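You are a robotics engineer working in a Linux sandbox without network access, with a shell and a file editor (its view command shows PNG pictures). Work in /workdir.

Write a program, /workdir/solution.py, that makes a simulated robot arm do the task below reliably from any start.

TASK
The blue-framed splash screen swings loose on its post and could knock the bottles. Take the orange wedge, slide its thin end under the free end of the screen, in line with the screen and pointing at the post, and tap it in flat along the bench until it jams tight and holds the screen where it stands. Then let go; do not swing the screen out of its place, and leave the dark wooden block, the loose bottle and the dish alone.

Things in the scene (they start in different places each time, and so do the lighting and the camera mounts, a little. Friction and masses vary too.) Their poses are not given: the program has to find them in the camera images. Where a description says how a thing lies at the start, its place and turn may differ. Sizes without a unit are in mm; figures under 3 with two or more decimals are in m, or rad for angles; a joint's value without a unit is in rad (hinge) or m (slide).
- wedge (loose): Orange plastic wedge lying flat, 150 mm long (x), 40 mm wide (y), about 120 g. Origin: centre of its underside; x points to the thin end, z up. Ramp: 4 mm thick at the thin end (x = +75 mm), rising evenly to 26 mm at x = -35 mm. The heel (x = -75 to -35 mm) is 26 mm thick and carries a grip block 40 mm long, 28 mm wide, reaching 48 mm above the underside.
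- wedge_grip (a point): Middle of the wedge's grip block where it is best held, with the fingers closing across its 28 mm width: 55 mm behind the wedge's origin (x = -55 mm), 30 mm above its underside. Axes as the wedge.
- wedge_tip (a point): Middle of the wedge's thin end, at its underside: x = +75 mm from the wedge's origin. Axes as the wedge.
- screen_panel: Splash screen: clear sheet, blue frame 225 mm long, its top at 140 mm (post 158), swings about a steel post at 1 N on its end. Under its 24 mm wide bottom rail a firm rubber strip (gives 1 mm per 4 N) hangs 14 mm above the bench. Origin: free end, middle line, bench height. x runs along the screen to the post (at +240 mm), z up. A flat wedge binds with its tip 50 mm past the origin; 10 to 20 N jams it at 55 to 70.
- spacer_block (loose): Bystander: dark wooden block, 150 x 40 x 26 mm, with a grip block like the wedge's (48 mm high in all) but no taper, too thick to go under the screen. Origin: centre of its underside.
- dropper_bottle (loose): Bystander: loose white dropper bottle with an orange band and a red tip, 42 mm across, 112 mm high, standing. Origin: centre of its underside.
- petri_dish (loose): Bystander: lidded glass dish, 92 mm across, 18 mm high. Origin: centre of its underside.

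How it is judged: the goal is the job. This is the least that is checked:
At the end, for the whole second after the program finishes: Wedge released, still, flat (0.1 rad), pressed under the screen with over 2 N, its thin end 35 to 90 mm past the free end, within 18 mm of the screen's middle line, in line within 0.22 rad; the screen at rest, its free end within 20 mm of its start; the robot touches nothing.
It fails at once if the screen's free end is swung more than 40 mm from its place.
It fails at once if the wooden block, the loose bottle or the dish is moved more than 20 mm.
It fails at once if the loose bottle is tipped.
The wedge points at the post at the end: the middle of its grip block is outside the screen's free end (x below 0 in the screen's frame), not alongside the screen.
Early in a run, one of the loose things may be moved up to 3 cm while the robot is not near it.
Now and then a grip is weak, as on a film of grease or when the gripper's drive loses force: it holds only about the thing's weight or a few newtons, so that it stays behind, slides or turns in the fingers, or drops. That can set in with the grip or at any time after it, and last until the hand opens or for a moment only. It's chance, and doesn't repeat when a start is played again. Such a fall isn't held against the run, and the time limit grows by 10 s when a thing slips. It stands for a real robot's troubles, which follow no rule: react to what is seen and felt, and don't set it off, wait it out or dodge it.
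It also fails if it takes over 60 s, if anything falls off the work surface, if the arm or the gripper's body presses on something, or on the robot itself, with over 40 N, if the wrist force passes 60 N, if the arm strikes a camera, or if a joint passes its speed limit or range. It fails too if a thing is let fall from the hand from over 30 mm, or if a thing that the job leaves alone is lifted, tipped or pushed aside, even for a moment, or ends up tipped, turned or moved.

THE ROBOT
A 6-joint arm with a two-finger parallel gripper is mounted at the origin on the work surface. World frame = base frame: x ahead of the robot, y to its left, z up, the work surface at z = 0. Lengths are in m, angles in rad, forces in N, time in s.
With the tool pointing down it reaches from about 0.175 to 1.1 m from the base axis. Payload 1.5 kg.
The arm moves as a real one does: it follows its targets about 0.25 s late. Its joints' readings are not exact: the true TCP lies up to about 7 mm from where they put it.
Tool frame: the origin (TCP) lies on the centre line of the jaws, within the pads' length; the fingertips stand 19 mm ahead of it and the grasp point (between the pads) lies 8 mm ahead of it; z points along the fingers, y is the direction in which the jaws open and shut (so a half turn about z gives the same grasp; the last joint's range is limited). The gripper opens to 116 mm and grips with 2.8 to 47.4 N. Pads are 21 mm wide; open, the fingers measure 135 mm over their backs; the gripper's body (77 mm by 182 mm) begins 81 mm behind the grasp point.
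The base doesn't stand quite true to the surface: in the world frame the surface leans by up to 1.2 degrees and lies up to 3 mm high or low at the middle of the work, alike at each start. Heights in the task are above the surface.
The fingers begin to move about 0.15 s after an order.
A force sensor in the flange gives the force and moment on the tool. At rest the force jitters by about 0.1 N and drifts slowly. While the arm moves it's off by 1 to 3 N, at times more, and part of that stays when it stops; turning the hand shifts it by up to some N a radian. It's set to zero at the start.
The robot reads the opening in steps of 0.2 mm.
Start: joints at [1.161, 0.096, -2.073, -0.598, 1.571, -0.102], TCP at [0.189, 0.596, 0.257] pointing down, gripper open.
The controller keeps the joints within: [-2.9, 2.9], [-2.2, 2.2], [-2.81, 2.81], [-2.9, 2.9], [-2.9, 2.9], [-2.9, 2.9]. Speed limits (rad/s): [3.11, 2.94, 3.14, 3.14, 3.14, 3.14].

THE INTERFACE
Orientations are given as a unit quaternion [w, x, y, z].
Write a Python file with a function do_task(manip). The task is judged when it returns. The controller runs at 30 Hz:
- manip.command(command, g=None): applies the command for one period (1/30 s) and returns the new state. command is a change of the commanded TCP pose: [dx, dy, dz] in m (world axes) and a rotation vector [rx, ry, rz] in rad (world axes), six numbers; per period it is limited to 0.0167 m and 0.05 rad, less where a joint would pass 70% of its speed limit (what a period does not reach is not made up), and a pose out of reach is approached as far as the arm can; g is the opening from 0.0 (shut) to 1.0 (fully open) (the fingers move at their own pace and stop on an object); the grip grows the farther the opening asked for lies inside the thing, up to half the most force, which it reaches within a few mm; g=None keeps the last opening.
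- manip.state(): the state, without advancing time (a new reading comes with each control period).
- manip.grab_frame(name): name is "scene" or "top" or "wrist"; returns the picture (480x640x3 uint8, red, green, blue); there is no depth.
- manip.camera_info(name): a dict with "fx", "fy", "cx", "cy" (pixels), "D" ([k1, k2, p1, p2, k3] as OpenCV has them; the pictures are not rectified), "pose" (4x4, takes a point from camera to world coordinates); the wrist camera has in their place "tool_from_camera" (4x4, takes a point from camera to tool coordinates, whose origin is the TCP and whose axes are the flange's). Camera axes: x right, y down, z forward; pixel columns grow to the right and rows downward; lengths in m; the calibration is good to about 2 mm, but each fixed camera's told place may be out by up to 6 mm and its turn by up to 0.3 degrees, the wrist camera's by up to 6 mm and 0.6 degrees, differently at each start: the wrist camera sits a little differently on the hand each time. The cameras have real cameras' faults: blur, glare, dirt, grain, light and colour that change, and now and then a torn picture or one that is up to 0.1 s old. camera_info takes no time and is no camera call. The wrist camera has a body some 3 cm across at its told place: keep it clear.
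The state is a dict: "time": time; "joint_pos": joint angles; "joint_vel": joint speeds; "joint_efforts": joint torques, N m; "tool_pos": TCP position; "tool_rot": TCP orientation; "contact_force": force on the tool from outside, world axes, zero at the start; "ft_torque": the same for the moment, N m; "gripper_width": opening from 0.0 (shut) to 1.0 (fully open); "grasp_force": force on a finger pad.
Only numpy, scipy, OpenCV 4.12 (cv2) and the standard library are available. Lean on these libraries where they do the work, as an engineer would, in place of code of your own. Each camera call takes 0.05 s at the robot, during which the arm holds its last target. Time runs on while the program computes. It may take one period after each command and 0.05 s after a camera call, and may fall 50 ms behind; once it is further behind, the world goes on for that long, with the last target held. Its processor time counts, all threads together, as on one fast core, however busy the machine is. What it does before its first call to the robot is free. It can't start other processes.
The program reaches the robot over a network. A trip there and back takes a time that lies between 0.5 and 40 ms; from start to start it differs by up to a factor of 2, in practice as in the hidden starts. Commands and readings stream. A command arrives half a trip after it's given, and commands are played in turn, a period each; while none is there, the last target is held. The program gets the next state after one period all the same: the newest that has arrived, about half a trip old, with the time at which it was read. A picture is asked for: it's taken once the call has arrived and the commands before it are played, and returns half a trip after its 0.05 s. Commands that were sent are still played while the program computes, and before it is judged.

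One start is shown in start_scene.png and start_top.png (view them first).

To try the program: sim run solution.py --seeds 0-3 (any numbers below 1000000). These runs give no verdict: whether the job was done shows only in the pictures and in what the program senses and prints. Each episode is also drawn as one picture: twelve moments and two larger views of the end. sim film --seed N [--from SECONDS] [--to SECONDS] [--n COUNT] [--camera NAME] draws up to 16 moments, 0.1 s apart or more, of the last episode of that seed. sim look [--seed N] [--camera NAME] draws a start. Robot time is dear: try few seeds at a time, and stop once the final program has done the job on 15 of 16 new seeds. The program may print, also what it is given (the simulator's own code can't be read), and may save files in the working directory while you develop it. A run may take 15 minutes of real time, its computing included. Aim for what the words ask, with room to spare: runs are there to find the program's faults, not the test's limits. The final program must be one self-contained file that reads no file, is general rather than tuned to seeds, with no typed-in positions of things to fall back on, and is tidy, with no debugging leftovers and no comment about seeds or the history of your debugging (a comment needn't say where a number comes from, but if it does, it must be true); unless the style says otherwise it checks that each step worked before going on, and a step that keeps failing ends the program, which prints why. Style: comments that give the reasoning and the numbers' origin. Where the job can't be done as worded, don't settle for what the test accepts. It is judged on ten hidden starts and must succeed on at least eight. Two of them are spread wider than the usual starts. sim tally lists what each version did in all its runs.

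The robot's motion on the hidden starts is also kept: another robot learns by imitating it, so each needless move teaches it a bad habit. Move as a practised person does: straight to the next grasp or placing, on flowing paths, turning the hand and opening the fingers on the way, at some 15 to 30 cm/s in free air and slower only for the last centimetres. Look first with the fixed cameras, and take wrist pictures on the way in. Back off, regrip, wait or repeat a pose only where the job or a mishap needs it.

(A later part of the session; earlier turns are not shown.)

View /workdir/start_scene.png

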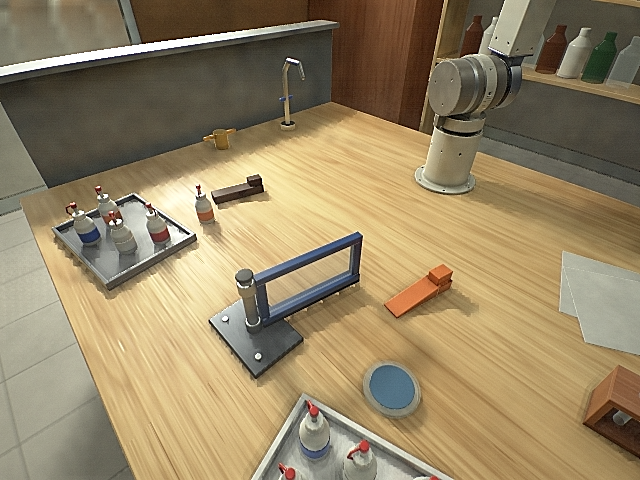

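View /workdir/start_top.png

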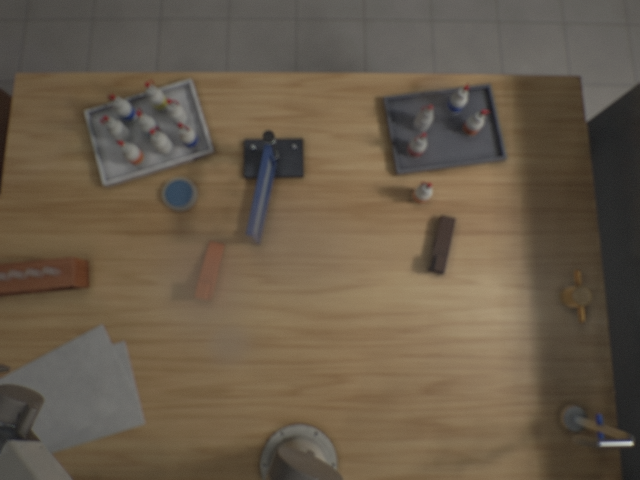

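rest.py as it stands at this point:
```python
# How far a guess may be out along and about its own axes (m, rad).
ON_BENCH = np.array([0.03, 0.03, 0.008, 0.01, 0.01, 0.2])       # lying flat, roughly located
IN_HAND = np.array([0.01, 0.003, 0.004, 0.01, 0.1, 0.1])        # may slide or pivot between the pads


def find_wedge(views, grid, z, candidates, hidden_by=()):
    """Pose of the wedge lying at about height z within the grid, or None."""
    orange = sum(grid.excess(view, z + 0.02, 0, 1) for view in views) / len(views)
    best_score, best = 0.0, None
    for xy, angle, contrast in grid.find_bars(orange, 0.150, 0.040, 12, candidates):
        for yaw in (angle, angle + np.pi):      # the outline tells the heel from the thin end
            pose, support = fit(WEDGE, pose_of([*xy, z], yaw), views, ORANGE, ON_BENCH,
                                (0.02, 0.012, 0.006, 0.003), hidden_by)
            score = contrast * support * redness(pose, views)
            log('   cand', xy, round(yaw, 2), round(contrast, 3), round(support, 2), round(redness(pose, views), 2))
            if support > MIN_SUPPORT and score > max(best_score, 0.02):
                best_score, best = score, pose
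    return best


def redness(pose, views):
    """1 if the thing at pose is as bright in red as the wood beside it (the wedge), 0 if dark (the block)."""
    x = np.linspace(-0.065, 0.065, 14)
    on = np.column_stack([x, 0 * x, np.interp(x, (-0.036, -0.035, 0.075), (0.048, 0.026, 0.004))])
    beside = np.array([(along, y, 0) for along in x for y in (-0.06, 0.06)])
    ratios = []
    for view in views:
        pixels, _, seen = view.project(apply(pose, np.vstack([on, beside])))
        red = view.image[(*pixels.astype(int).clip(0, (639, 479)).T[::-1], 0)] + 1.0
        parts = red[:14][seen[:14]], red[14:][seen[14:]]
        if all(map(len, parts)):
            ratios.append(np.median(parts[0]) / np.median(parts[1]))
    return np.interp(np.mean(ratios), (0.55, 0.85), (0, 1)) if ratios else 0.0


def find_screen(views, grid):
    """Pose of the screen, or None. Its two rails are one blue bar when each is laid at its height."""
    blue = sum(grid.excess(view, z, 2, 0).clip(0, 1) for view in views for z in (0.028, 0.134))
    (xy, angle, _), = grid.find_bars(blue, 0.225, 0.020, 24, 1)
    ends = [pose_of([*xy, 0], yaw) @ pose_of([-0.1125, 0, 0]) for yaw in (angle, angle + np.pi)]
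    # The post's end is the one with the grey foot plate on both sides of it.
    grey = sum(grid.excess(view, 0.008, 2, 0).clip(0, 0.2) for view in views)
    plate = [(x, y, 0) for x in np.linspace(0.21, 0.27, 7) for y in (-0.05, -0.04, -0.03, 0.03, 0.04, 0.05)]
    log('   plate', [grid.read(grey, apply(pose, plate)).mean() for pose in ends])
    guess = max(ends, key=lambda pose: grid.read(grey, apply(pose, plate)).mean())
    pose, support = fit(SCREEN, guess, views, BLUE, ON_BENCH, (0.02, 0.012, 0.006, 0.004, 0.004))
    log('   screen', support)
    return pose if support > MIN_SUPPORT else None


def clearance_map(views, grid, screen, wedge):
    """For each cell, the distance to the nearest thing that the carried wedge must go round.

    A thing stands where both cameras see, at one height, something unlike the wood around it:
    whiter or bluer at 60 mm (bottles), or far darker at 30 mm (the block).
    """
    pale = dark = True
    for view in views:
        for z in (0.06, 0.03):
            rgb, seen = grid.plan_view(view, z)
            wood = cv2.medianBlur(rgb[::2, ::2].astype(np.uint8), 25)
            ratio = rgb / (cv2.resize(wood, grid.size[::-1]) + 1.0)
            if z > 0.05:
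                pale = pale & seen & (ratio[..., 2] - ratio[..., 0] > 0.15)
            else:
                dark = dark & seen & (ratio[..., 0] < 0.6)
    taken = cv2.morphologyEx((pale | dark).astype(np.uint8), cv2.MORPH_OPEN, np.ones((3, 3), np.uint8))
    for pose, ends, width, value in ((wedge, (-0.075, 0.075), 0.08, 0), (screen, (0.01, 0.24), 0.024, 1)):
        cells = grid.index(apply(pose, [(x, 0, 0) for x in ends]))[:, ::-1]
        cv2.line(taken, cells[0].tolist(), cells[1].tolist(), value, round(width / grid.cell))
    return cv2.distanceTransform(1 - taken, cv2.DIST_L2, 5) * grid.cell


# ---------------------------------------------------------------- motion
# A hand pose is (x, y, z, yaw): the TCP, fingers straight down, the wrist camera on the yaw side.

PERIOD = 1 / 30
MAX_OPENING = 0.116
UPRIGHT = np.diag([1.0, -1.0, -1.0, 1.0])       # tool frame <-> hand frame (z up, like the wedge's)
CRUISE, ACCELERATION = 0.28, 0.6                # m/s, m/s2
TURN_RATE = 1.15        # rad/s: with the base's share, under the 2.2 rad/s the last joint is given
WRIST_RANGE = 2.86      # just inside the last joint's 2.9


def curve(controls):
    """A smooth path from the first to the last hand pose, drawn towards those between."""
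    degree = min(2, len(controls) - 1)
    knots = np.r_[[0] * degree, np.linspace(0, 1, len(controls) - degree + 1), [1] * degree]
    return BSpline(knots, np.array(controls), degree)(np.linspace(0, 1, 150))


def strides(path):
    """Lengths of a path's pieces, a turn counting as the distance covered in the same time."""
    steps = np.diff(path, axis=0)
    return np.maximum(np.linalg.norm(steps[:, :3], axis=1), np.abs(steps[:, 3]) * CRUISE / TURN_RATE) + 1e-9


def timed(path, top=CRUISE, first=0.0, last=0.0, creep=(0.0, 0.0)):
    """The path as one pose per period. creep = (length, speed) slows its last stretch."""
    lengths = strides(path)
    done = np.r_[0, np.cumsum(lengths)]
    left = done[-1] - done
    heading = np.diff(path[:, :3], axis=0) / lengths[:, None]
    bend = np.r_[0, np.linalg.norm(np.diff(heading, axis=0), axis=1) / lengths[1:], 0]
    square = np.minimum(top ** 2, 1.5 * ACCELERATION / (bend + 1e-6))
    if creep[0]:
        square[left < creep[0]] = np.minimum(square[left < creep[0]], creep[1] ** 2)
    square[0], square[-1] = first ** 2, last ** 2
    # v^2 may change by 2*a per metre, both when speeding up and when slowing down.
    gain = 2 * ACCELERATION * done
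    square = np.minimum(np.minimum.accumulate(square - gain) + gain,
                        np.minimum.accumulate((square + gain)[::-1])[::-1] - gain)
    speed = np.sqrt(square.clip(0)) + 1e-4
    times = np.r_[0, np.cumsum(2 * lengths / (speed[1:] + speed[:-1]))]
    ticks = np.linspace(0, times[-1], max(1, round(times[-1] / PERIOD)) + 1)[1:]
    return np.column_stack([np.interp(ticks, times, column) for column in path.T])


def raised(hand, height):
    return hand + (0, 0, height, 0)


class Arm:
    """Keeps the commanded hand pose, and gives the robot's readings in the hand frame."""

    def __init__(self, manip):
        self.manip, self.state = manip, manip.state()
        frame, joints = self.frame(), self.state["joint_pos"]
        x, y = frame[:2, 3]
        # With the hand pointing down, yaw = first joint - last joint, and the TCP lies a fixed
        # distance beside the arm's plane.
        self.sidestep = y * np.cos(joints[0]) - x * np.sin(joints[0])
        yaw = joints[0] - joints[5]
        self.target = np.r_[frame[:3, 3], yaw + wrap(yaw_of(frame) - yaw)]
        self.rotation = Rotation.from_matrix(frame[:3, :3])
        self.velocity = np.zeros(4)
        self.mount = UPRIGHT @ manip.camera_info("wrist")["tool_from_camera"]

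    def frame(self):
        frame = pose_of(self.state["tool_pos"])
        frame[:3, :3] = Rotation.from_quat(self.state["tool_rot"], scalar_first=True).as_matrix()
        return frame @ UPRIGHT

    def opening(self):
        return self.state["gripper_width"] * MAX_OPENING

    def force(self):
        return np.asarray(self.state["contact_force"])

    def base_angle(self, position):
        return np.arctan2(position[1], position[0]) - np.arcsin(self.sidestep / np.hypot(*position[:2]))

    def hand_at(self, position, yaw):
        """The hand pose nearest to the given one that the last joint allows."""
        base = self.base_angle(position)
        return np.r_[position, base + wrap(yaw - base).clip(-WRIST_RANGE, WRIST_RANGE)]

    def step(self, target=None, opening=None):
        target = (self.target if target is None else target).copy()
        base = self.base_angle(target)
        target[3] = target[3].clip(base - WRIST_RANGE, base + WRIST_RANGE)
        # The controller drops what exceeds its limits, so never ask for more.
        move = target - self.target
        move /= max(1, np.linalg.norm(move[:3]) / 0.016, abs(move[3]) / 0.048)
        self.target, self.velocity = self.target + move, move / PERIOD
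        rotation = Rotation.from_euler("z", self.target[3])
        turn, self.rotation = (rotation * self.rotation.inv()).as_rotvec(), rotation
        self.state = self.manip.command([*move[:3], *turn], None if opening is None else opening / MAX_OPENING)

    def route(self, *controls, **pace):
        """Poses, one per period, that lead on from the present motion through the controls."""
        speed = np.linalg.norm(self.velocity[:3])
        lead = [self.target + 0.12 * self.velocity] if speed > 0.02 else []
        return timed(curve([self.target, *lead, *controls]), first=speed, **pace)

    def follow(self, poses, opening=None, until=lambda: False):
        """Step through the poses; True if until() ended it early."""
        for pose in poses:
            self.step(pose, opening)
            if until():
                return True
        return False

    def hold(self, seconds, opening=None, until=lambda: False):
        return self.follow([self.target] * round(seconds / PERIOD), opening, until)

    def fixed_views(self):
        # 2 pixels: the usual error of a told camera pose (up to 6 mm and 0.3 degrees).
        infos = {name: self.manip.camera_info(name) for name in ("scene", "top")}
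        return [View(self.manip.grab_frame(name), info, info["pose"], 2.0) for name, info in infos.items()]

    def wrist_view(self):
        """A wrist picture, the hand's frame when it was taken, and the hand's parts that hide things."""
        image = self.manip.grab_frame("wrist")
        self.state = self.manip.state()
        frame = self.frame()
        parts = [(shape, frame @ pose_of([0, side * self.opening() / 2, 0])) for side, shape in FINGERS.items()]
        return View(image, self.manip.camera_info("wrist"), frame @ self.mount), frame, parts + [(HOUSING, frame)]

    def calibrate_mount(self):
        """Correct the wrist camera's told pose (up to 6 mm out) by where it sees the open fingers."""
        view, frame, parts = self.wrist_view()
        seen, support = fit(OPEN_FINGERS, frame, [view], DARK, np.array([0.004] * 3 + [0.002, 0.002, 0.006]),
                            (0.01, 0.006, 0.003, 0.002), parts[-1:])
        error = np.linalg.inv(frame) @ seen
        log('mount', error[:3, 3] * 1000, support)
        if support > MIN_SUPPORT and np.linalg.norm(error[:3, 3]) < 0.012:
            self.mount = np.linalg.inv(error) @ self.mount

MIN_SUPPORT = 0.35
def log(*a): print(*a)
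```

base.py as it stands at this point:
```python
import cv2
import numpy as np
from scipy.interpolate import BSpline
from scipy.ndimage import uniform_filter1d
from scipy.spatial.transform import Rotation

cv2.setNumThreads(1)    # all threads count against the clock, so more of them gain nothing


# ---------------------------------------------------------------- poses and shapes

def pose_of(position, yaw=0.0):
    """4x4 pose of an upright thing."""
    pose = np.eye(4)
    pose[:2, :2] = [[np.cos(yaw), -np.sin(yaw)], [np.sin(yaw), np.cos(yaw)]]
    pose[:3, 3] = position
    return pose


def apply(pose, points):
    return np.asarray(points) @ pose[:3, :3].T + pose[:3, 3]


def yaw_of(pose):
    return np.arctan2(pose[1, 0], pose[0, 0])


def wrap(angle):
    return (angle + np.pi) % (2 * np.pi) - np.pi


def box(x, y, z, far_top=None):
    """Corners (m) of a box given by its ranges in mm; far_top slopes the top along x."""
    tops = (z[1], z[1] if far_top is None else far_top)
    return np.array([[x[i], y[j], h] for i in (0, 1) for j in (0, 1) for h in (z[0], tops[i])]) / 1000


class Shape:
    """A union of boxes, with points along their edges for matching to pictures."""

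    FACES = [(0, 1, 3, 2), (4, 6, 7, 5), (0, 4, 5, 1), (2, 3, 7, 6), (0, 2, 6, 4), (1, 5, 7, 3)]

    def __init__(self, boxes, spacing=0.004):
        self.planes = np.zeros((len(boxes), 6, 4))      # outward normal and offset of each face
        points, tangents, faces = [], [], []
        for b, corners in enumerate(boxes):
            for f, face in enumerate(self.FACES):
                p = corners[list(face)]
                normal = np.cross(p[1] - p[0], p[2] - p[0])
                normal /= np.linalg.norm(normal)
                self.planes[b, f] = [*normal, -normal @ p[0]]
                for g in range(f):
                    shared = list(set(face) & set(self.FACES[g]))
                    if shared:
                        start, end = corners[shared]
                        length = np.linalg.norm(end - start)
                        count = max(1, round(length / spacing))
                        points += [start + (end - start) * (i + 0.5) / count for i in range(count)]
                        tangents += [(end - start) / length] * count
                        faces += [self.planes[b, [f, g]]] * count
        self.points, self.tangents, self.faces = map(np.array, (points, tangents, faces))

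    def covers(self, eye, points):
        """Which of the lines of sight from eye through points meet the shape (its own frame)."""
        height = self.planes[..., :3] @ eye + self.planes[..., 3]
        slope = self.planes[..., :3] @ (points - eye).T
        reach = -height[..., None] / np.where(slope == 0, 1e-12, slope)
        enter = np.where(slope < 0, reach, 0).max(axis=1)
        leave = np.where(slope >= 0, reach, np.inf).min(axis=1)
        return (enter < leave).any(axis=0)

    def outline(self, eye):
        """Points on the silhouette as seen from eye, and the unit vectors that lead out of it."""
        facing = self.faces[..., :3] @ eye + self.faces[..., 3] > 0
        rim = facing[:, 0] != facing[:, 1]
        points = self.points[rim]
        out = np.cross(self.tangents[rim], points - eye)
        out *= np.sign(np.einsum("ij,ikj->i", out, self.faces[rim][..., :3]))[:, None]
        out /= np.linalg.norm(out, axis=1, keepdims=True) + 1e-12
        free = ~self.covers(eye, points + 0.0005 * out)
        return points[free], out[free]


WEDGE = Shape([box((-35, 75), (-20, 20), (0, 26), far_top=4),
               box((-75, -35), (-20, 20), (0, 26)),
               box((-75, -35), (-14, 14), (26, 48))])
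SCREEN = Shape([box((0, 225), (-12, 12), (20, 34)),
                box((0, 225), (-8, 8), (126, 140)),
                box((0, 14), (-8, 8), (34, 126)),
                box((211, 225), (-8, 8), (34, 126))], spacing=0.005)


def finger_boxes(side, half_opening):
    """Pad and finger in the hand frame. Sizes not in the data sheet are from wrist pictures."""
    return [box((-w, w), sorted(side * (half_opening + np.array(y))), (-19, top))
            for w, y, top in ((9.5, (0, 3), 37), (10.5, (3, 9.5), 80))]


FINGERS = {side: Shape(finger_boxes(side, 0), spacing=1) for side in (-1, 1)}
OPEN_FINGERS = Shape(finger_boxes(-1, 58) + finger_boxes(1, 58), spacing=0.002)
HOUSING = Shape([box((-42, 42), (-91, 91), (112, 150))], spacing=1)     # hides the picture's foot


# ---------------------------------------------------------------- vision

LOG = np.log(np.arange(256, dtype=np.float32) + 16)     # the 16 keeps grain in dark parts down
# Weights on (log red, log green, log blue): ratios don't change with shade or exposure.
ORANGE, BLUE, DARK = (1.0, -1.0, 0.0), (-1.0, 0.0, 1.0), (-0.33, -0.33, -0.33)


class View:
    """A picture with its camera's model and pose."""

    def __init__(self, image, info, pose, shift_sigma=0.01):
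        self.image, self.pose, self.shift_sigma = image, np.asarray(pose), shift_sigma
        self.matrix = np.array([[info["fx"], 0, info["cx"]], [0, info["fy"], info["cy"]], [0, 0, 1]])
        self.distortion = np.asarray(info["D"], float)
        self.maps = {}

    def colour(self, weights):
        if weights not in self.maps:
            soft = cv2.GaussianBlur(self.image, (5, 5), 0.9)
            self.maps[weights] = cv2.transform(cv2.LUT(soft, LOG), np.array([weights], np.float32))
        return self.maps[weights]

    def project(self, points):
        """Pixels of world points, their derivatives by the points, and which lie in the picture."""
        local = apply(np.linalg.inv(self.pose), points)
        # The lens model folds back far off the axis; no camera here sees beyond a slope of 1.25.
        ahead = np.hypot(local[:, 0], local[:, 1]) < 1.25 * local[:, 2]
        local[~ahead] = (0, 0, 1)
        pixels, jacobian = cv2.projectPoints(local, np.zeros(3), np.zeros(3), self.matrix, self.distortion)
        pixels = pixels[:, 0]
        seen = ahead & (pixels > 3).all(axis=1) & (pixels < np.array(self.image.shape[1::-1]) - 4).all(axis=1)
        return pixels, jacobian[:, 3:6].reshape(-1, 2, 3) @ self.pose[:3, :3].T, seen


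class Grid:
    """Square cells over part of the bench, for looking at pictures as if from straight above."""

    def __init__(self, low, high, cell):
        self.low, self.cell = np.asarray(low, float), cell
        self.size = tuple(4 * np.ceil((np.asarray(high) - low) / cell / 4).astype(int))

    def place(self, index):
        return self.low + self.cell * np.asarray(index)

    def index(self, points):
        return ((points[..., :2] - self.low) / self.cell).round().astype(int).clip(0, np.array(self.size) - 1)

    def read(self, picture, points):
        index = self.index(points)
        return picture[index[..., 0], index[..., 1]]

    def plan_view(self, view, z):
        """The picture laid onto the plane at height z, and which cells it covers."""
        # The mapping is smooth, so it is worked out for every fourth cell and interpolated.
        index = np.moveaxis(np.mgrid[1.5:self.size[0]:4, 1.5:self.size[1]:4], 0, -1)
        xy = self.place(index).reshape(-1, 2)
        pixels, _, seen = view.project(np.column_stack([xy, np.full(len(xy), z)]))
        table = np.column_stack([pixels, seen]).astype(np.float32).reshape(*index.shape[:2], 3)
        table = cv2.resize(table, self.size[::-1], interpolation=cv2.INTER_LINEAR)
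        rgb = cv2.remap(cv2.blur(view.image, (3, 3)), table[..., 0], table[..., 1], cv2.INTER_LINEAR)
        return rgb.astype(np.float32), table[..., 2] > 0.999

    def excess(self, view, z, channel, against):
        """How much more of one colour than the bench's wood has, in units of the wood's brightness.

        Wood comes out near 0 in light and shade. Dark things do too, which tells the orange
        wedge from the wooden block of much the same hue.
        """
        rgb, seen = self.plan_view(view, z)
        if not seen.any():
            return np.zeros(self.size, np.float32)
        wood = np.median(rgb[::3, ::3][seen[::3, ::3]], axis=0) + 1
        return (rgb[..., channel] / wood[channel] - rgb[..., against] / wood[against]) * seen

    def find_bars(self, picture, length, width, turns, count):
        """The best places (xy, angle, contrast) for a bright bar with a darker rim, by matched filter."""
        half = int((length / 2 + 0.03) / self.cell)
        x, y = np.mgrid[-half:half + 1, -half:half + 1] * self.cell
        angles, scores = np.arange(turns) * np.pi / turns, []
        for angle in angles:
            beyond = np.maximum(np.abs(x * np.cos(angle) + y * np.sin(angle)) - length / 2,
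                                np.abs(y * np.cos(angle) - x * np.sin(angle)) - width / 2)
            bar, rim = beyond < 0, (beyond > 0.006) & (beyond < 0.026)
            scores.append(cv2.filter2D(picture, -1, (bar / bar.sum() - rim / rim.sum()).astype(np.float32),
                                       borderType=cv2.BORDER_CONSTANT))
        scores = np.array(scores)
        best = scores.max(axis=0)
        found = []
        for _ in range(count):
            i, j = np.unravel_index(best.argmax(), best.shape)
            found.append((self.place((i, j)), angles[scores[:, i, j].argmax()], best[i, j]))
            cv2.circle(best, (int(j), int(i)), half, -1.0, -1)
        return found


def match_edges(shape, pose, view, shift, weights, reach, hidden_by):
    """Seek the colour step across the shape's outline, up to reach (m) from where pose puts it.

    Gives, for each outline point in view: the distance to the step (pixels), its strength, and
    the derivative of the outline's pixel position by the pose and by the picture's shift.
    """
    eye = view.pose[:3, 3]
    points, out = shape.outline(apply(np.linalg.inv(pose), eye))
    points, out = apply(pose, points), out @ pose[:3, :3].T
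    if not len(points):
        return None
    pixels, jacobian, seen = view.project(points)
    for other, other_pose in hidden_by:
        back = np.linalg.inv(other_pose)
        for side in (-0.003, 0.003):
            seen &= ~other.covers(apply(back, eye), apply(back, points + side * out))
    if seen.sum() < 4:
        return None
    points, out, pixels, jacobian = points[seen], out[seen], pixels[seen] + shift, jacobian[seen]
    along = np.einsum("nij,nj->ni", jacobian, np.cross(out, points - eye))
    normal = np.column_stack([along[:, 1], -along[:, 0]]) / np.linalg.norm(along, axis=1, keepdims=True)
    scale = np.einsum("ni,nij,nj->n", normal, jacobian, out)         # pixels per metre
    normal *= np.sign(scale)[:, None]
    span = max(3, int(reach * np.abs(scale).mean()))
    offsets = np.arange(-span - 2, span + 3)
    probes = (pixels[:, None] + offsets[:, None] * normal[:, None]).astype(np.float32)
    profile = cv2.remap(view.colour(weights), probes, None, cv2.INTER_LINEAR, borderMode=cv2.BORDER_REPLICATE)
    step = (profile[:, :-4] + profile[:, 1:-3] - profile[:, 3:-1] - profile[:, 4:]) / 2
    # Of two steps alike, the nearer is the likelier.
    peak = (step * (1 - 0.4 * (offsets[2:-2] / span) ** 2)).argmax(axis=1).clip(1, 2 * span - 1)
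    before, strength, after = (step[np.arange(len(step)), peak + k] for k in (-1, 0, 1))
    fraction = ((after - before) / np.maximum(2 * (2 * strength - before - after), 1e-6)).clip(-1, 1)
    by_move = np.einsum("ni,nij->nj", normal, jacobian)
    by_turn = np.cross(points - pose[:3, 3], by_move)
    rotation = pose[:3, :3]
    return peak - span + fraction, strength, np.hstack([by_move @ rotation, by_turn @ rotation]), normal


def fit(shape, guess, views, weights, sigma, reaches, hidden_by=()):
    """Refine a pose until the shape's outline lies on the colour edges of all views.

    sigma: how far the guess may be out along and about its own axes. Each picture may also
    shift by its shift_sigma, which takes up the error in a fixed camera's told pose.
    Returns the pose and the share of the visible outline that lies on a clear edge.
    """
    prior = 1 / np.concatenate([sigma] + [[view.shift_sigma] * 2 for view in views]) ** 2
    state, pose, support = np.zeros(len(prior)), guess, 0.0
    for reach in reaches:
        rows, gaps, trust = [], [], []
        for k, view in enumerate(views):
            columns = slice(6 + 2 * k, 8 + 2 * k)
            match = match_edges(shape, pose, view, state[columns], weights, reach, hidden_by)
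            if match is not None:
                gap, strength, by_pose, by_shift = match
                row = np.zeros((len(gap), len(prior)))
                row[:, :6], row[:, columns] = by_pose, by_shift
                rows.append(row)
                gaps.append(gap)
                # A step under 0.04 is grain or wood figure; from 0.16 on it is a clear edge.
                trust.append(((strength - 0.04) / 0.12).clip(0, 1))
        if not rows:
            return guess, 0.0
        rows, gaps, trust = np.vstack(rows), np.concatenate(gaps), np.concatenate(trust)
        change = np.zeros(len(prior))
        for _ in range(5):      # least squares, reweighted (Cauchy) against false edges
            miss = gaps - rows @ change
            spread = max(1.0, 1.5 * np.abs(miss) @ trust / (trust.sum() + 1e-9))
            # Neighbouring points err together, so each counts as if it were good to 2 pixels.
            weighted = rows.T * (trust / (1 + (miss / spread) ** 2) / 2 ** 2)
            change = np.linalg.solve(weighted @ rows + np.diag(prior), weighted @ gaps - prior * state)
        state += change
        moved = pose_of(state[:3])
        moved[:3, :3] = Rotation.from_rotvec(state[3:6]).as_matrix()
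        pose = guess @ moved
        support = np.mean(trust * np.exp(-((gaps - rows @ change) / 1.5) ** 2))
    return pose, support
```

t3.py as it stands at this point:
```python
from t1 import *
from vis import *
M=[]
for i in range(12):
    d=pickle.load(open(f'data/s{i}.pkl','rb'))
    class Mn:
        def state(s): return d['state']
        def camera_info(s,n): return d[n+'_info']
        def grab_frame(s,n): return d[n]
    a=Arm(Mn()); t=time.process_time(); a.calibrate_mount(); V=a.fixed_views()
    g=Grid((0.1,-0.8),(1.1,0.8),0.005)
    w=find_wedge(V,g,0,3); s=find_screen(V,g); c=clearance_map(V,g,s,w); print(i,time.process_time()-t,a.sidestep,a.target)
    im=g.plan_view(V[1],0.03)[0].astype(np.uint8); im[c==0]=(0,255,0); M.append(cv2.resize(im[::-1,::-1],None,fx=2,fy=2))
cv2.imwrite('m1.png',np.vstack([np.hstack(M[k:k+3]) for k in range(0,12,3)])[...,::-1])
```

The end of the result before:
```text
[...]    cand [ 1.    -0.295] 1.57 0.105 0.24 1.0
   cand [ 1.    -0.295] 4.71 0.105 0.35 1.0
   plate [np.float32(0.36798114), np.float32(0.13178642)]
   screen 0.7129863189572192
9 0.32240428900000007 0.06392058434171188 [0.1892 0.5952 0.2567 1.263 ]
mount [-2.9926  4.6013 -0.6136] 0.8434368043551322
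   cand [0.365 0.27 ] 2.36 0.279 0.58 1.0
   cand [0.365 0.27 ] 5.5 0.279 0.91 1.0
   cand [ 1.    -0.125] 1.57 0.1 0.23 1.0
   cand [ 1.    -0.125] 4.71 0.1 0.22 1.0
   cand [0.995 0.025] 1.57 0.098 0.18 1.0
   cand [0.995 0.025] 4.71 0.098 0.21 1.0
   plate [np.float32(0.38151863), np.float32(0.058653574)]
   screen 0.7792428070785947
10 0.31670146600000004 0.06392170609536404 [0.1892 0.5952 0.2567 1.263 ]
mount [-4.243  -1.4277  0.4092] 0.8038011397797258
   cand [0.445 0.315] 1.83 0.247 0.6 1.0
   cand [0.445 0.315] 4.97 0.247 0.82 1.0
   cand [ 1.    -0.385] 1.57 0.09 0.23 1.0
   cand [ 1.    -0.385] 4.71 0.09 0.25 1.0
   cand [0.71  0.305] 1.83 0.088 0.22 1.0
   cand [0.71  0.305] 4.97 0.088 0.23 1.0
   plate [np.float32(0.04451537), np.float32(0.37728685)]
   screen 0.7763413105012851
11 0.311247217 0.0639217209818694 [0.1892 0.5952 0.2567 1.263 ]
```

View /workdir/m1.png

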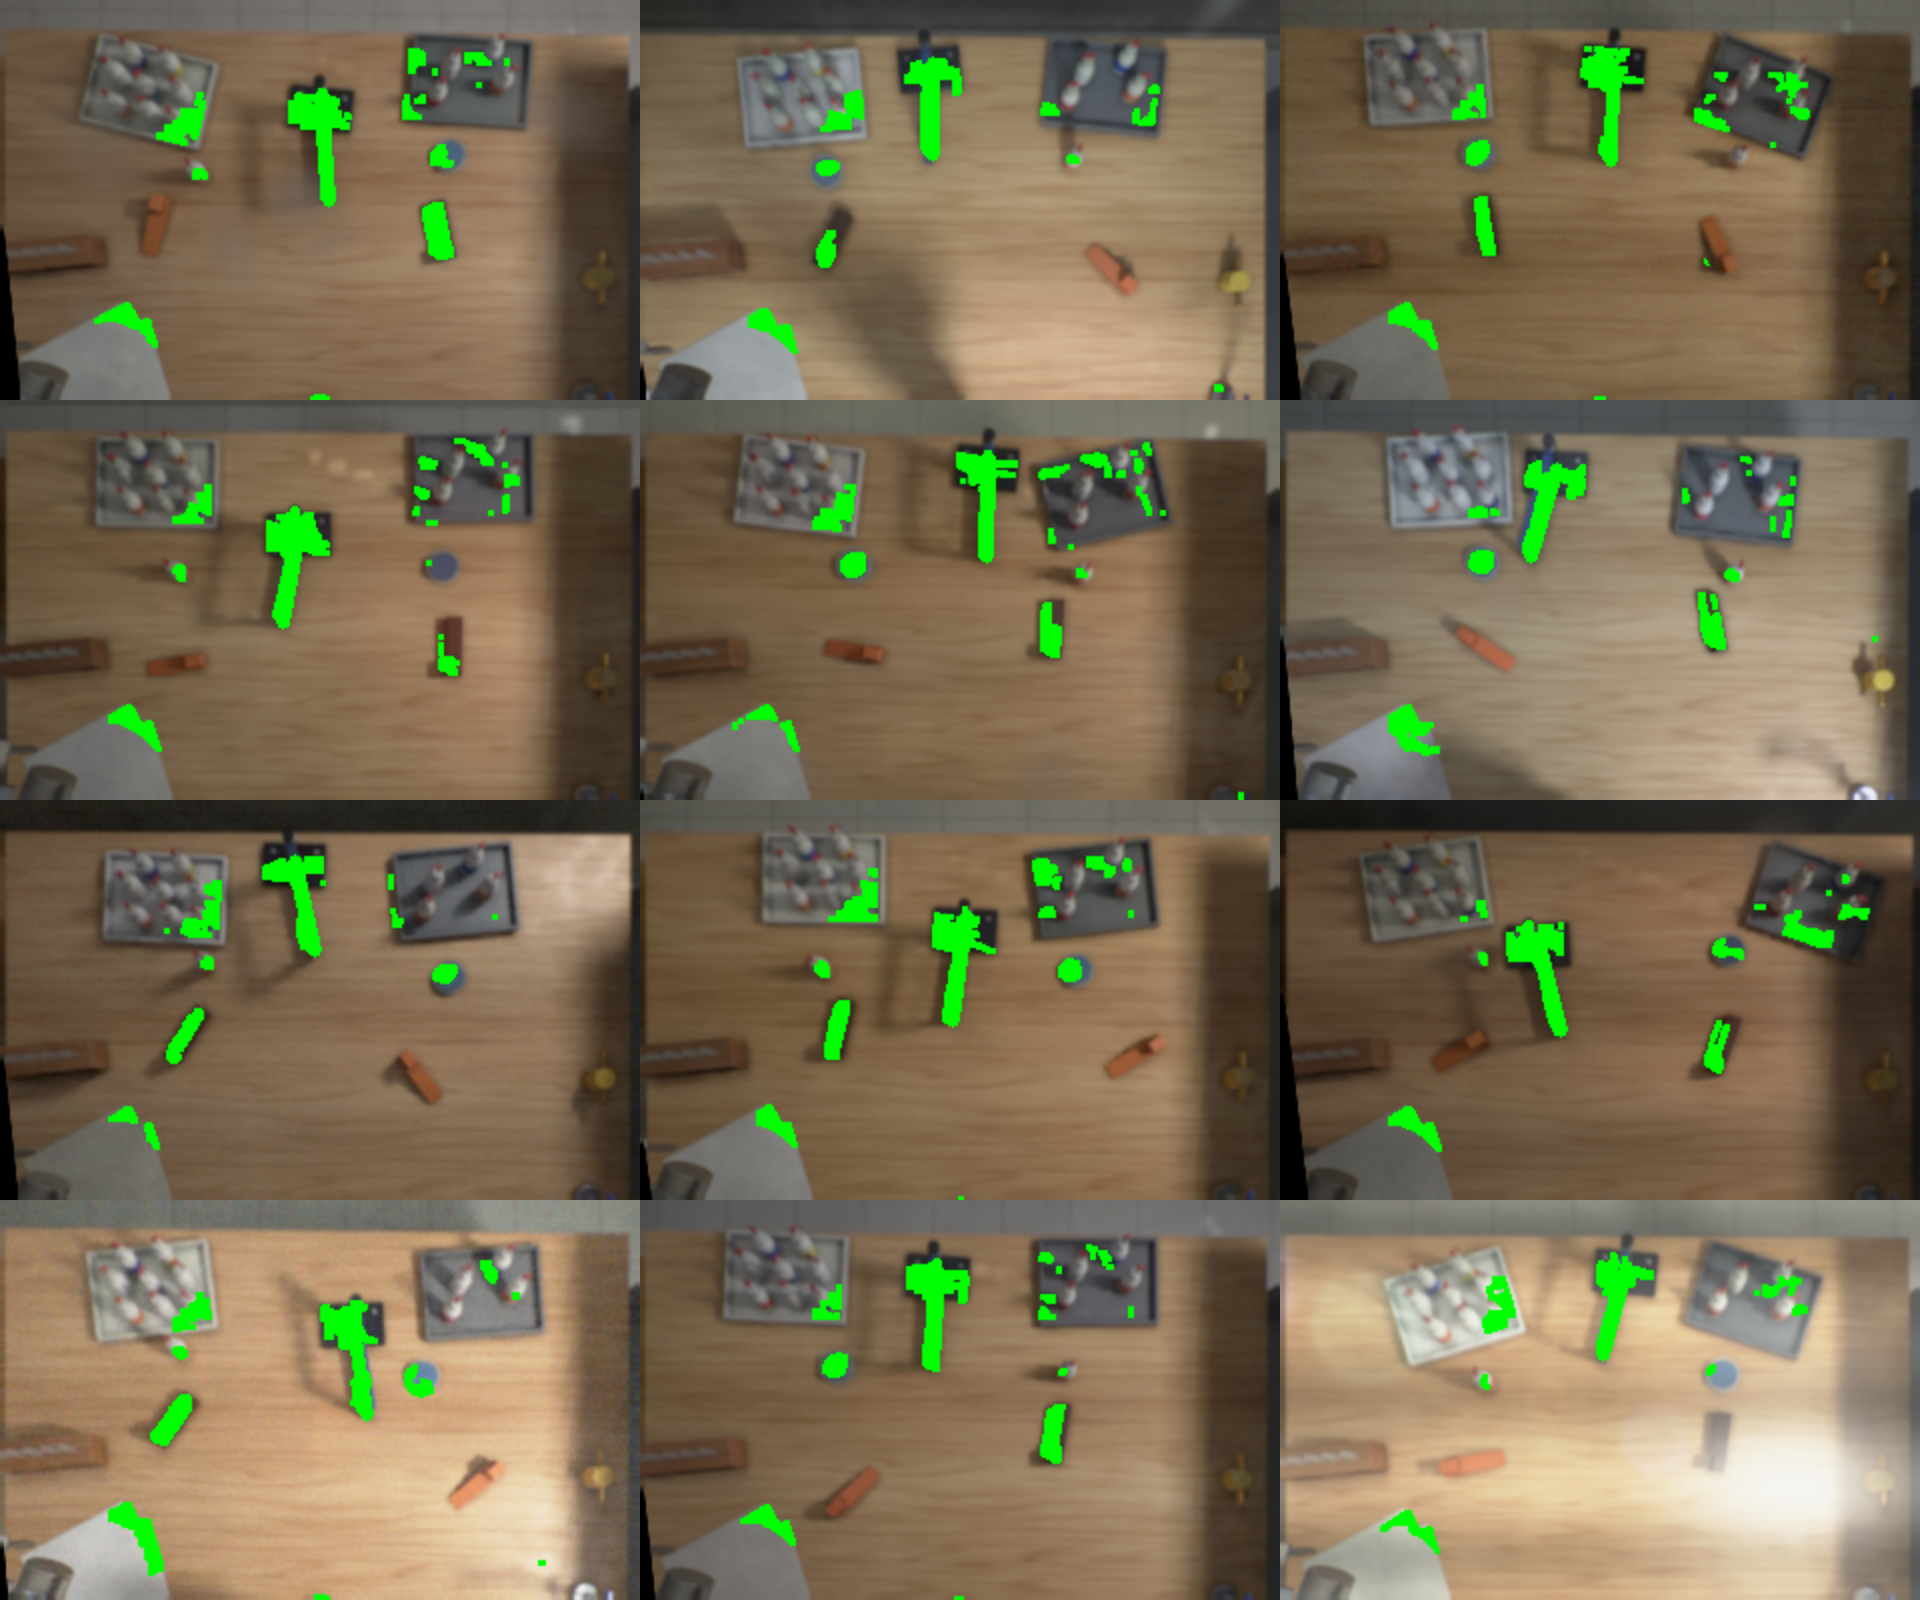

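```bash
cd /workdir; python3 - <<'E'
s=open('rest.py').read()
a=s.index('    A thing stands where both'); b=s.index('    for pose, ends, width, value')
s=s[:a]+'''    A thing stands where both cameras see, at one height, something unlike the wood around it:
    paler or bluer (bottles, dish), redder (their bands and tips, the rack) or far darker (block).
    """
    masks = []
    for view in views:
        wood = cv2.resize(cv2.medianBlur(cv2.resize(view.image, (160, 120), interpolation=cv2.INTER_AREA), 25),
                          view.image.shape[1::-1])
        red, green, blue = cv2.split(cv2.divide(cv2.blur(view.image, (3, 3)), wood, dtype=cv2.CV_32F))
        masks.append(((blue - red > 0.12) | (red - green > 0.12) | (red < 0.55)).astype(np.uint8))
    taken = np.zeros(grid.size, np.uint8)
    for z in (0.03, 0.05, 0.07):
        both = np.all([np.logical_and(*grid.plan_view(view, z, mask)) for view, mask in zip(views, masks)], axis=0)
        taken |= cv2.morphologyEx(both.astype(np.uint8), cv2.MORPH_OPEN, np.ones((3, 3), np.uint8))
'''+s[b:]
s=s.replace("(-0.075, 0.075), 0.08, 0)","(-0.075, 0.075), 0.12, 0)")
open('rest.py','w').write(s)
s=open('base.py').read()
s=s.replace('''def plan_view(self, view, z):
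        """The picture laid''','''def plan_view(self, view, z, picture):
        """A picture of the view laid''')
s=s.replace('''        rgb = cv2.remap(cv2.blur(view.image, (3, 3)), table[..., 0], table[..., 1], cv2.INTER_LINEAR)
        return rgb.astype(np.float32), table''','''        return cv2.remap(picture, table[..., 0], table[..., 1], cv2.INTER_LINEAR), table''')
s=s.replace("rgb, seen = self.plan_view(view, z)\n","rgb, seen = self.plan_view(view, z, view.soft)\n")
s=s.replace("        return (rgb[..., channel] / wood[channel] - rgb[..., against] / wood[against]) * seen","        return np.float32((rgb[..., channel] / wood[channel] - rgb[..., against] / wood[against]) * seen)")
s=s.replace("            soft = cv2.GaussianBlur(self.image, (5, 5), 0.9)\n","").replace("cv2.LUT(soft,","cv2.LUT(self.soft,").replace("        self.maps = {}\n","        self.soft, self.maps = cv2.GaussianBlur(image, (5, 5), 0.9), {}\n")
open('base.py','w').write(s)
E
sed -i 's/cv2.blur(view.image, (3, 3)), wood/view.soft, wood/' rest.py
cat base.py rest.py > vis.py
sed -i 's/g.plan_view(V\[1\],0.03)/g.plan_view(V[1],0.03,V[1].image)/' t3.py; OMP_NUM_THREADS=1 python3 t3.py | grep -v '^[ m]'
cat > exp.py <<'E'
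GRIP=np.array([-0.055,0,0.049])
def do_task(manip):
    arm=Arm(manip); arm.calibrate_mount(); V=arm.fixed_views()
    g=Grid((0.1,-0.8),(1.1,0.8),0.005)
    w=find_wedge(V,g,0,3); s=find_screen(V,g)
    T=lambda: round(arm.state['time'],2)
    grip=lambda w: arm.hand_at(apply(w,GRIP),yaw_of(w))
    h=grip(w); log(T(),'fixed',h, yaw_of(w))
    arm.follow(arm.route(raised(h,.18),raised(h,.05),h,creep=(.1,.12)),.07,lambda:arm.target[2]<h[2]+.085)
    v,f,parts=arm.wrist_view()
    w=find_wedge([v],Grid(w[:2,3]-.14,w[:2,3]+.14,.004),w[2,3],1,parts); h=grip(w); log(T(),'w1',h,yaw_of(w))
    arm.follow(arm.route(raised(h,.06),h,top=.12,creep=(.03,.05)),.07,lambda:arm.frame()[2,3]<h[2]+.028)
    v,f,parts=arm.wrist_view()
    w,sup=fit(WEDGE,w,[v],ORANGE,ON_BENCH,(.008,.004,.002),parts); h=grip(w); log(T(),'w2',h,yaw_of(w),sup)
    arm.follow(arm.route(h,top=.05)); arm.hold(.5)
    v,f,parts=arm.wrist_view()
    w,sup=fit(WEDGE,w,[v],ORANGE,ON_BENCH,(.008,.004,.002),parts); log(T(),'w3',grip(w),yaw_of(w),sup, 'track',f[:3,3]-arm.target[:3])
    arm.hold(1.2,.015); log(T(),'closed',arm.opening(),arm.state['grasp_force'],arm.force())
    held=np.linalg.inv(f)@w
    def inhand():
        v,f,parts=arm.wrist_view()
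        p,sup=fit(WEDGE,f@held,[v],ORANGE,IN_HAND,(.015,.008,.004,.002),parts+[(SCREEN,s)]); p=np.linalg.inv(f)@p
        log(T(),'held',apply(p,GRIP)*1000,Rotation.from_matrix(p[:3,:3]).as_rotvec(),round(sup,2),arm.opening(),arm.force()); return p
    held=inhand()
    def lane(d,z): return arm.hand_at(np.r_[apply(s,[d-.13,0,0])[:2],z],yaw_of(s))
    e=lane(-.03,h[2]+.012); a=arm.target; b=lane(-.07,h[2]+.06); via=(raised(a,.06)+b)/2; via[0]=min(via[0],b[0])
    arm.follow(arm.route(raised(a,.06),via,b,raised(e,.02),e))
    arm.hold(.5); held=inhand(); f0=arm.force()
    for i in range(60):
        arm.step(raised(arm.target,-.0005))
        if arm.force()[2]-f0[2]>5: break
    log(T(),'touch',arm.target,arm.frame()[:3,3],arm.force())
    arm.hold(.5); log(T(),'touch',arm.target,arm.frame()[:3,3],arm.force())
    for i in range(30): arm.step(raised(arm.target,np.clip((arm.force()[2]-f0[2]-2)*2e-5,-.0003,.0003)))
    log(T(),'touch',arm.target,arm.frame()[:3,3],arm.force()); held=inhand()
    z=arm.target[2]
    for d in (0,.02,.035,.045,.05,.053,.056,.059,.062,.065,.068,.071,.074,.077):
        arm.follow(arm.route(lane(d,z),top=.06)); arm.hold(.4); log(d,(arm.frame()[:3,3]-arm.target[:3])*1000); held=inhand()
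        if (arm.force()-f0)@s[:3,0]<-20: break
    arm.hold(.8,.06); arm.follow(arm.route(raised(arm.target,.1))); arm.hold(.4); arm.wrist_view(); arm.fixed_views()
E
cat > rec.py <<'E'

import pickle,traceback
np.set_printoptions(precision=4,suppress=True,linewidth=200)
_do=do_task
class Rec:
    def __init__(s,m): s.m=m; s.steps=[]; s.frames=[]
    def state(s): return s.m.state()
    def camera_info(s,n): return s.m.camera_info(n)
    def command(s,c,g=None):
        r=s.m.command(c,g); s.steps.append((list(c),g,r)); return r
    def grab_frame(s,n):
        a=s.m.state(); im=s.m.grab_frame(n); s.frames.append((n,im,a,s.m.state())); return im
def do_task(manip):
    r=Rec(manip)
    try: _do(r)
    except Exception: print(traceback.format_exc())
    info={n:manip.camera_info(n) for n in ('scene','top','wrist')}
    r.grab_frame('scene'); r.grab_frame('top')
    fn='/workdir/data/run_%d.pkl'%int(info['top']['pose'][0][3]*1e6)
    pickle.dump(dict(steps=r.steps,frames=r.frames,info=info),open(fn,'wb')); print(fn)
E
cat base.py rest.py exp.py rec.py > dev.py; sim run dev.py --seeds 7
```

View /workdir/m1.png

```text
0 0.28935655700000007 0.06392123857146992 [0.1892 0.5952 0.2567 1.263 ]
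1 0.27594135899999994 0.06392140845165434 [0.1892 0.5952 0.2567 1.263 ]
2 0.29362225899999994 0.06392075417340642 [0.1892 0.5952 0.2567 1.263 ]
3 0.295937047 0.06392221783448826 [0.1892 0.5952 0.2567 1.263 ]
4 0.2978882760000001 0.06392153389757754 [0.1892 0.5952 0.2567 1.263 ]
5 0.31163689799999994 0.06392164813774995 [0.1892 0.5952 0.2567 1.263 ]
6 0.30364683800000014 0.06392055431895882 [0.1892 0.5952 0.2567 1.263 ]
7 0.30124859000000015 0.06392153874543668 [0.1892 0.5952 0.2567 1.263 ]
8 0.3146535359999998 0.06392195083755814 [0.1892 0.5952 0.2567 1.263 ]
9 0.30264068499999963 0.06392058434171188 [0.1892 0.5952 0.2567 1.263 ]
10 0.28972589299999996 0.06392170609536404 [0.1892 0.5952 0.2567 1.263 ]
11 0.2735212250000001 0.0639217209818694 [0.1892 0.5952 0.2567 1.263 ]
seed 7: ran (28.45 s, 0.23 s of it while the program computed)
  peaks (forces smoothed over 0.04 s; joint_speed as a share of its limit): {'wrist_N': 3.47, 'joint_speed': 0.59}
  printed:
    mount [0.1329 2.107  3.8634] 0.801355156929128
       cand [ 0.455 -0.44 ] 2.09 0.207 0.8 1.0
       cand [ 0.455 -0.44 ] 5.24 0.207 0.63 1.0
       cand [ 1.   -0.29] 1.57 0.141 0.32 1.0
       cand [ 1.   -0.29] 4.71 0.141 0.26 1.0
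       cand [ 1.   -0.18] 1.57 0.123 0.28 1.0
       cand [ 1.   -0.18] 4.71 0.123 0.26 1.0
       plate [np.float32(0.07900986), np.float32(0.3550791)]
       screen 0.7774164080114934
    0.06 fixed [ 0.4818 -0.4906  0.0479  1.9724] 2.1211927684354843
       cand [ 0.4411 -0.4557] 2.09 0.245 0.53 1.0
       cand [ 0.4411 -0.4557] 5.24 0.245 0.45 1.0
    5.08 w1 [ 0.467  -0.501   0.0369  1.9461] 2.1128089769877336
    6.12 w2 [ 0.4659 -0.4991  0.0385  1.9464] 2.11507116798193 0.5760466326999046
    6.95 w3 [ 0.4658 -0.499   0.0408  1.9464] 2.116229409169002 0.574146075848655 track [0.0003 0.0003 0.0012]
    8.15 closed 0.02792518531287709 9.991135150194168 [-1.7707  1.8848  0.1237]
    8.22 held [ 0.0607 -0.0103 -1.2301] [ 0.0045 -0.0393  0.001 ] 0.79 0.02792518531287709 [-1.7679  1.5896  0.2484]
    11.72 held [ 0.0607 -0.0103 -1.2301] [ 0.0045 -0.0393  0.001 ] 0.0 0.015007412515083607 [-0.8535 -4.9301  0.4374]
    13.72 touch [ 0.3787  0.0413  0.0205 -0.1458] [0.3789 0.0417 0.0251] [-1.2134 -4.4116 -0.0593]
    14.22 touch [ 0.3787  0.0413  0.0205 -0.1458] [0.379  0.0417 0.0215] [-0.8984 -4.3061  0.3574]
    15.22 touch [ 0.3787  0.0413  0.0191 -0.1458] [0.3789 0.0417 0.0203] [-0.6664 -4.5632 -0.0335]
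    15.28 held [ 0.0607 -0.0103 -1.2301] [ 0.0045 -0.0393  0.001 ] 0.0 0.015007412515083607 [-1.0343 -4.6791  0.244 ]
    0 [-0.6549  0.7197  0.8208]
    16.34 held [ 0.0607 -0.0103 -1.2301] [ 0.0045 -0.0393  0.001 ] 0.0 0.015007412515083607 [-1.233  -4.3188 -0.1589]
    0.02 [-0.64    0.5205  0.7588]
    17.24 held [ 0.0607 -0.0103 -1.2301] [ 0.0045 -0.0393  0.001 ] 0.0 0.015007412515083607 [-1.1906 -4.1368 -0.0738]
    0.035 [-0.569   0.5091  0.761 ]
    18.03 held [ 0.0607 -0.0103 -1.2301] [ 0.0045 -0.0393  0.001 ] 0.0 0.015007412515083607 [-1.3553 -4.0008 -0.0256]
    0.045 [-0.3811  0.4841  0.7758]
    18.77 held [ 0.0607 -0.0103 -1.2301] [ 0.0045 -0.0393  0.001 ] 0.0 0.015007412515083607 [-1.2861 -4.2253 -0.1924]
    0.05 [-0.151   0.4545  0.8002]
    19.4 held [ 0.0607 -0.0103 -1.2301] [ 0.0045 -0.0393  0.001 ] 0.0 0.015007412515083607 [-1.0017 -4.3905 -0.3363]
    0.053 [-0.0249  0.4409  0.8083]
    20.0 held [ 0.0607 -0.0103 -1.2301] [ 0.0045 -0.0393  0.001 ] 0.0 0.015007412515083607 [-1.2886 -4.1722 -0.1384]
    0.056 [-0.018   0.4393  0.8096]
    20.6 held [ 0.0607 -0.0103 -1.2301] [ 0.0045 -0.0393  0.001 ] 0.0 0.015007412515083607 [-1.2384 -4.268   0.2792]
    0.059 [-0.0215  0.4395  0.808 ]
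    21.2 held [ 0.0607 -0.0103 -1.2301] [ 0.0045 -0.0393  0.001 ] 0.0 0.015007412515083607 [-1.5133 -4.192   0.0324]
    0.062 [-0.0219  0.4388  0.8073]
    21.8 held [ 0.0607 -0.0103 -1.2301] [ 0.0045 -0.0393  0.001 ] 0.0 0.015007412515083607 [-1.2345 -4.2661 -0.0061]
    0.065 [-0.0255  0.4386  0.8053]
    22.39 held [ 0.0607 -0.0103 -1.2301] [ 0.0045 -0.0393  0.001 ] 0.0 0.015007412515083607 [-1.4578 -4.1793 -0.0157]
    0.068 [-0.0242  0.4414  0.8067]
    22.99 held [ 0.0607 -0.0103 -1.2301] [ 0.0045 -0.0393  0.001 ] 0.0 0.015007412515083607 [-1.0859 -4.1584  0.0212]
    0.071 [-0.021   0.4386  0.8069]
    23.58 held [ 0.0607 -0.0103 -1.2301] [ 0.0045 -0.0393  0.001 ] 0.0 0.015007412515083607 [-1.5322 -4.1915 -0.3639]
    0.074 [-0.0253  0.4365  0.8061]
    24.18 held [ 0.0607 -0.0103 -1.2301] [ 0.0045 -0.0393  0.001 ] 0.0 0.015007412515083607 [-1.5133 -4.3339 -0.3398]
    0.077 [-0.0222  0.437   0.8071]
    24.78 held [ 0.0607 -0.0103 -1.2301] [ 0.0045 -0.0393  0.001 ] 0.0 0.015007412515083607 [-1.7184 -4.3135  0.0317]
    /workdir/data/run_315890.pkl
seed 7 drawn, picture: /workdir/pics/film_13_7.png
1 run
```

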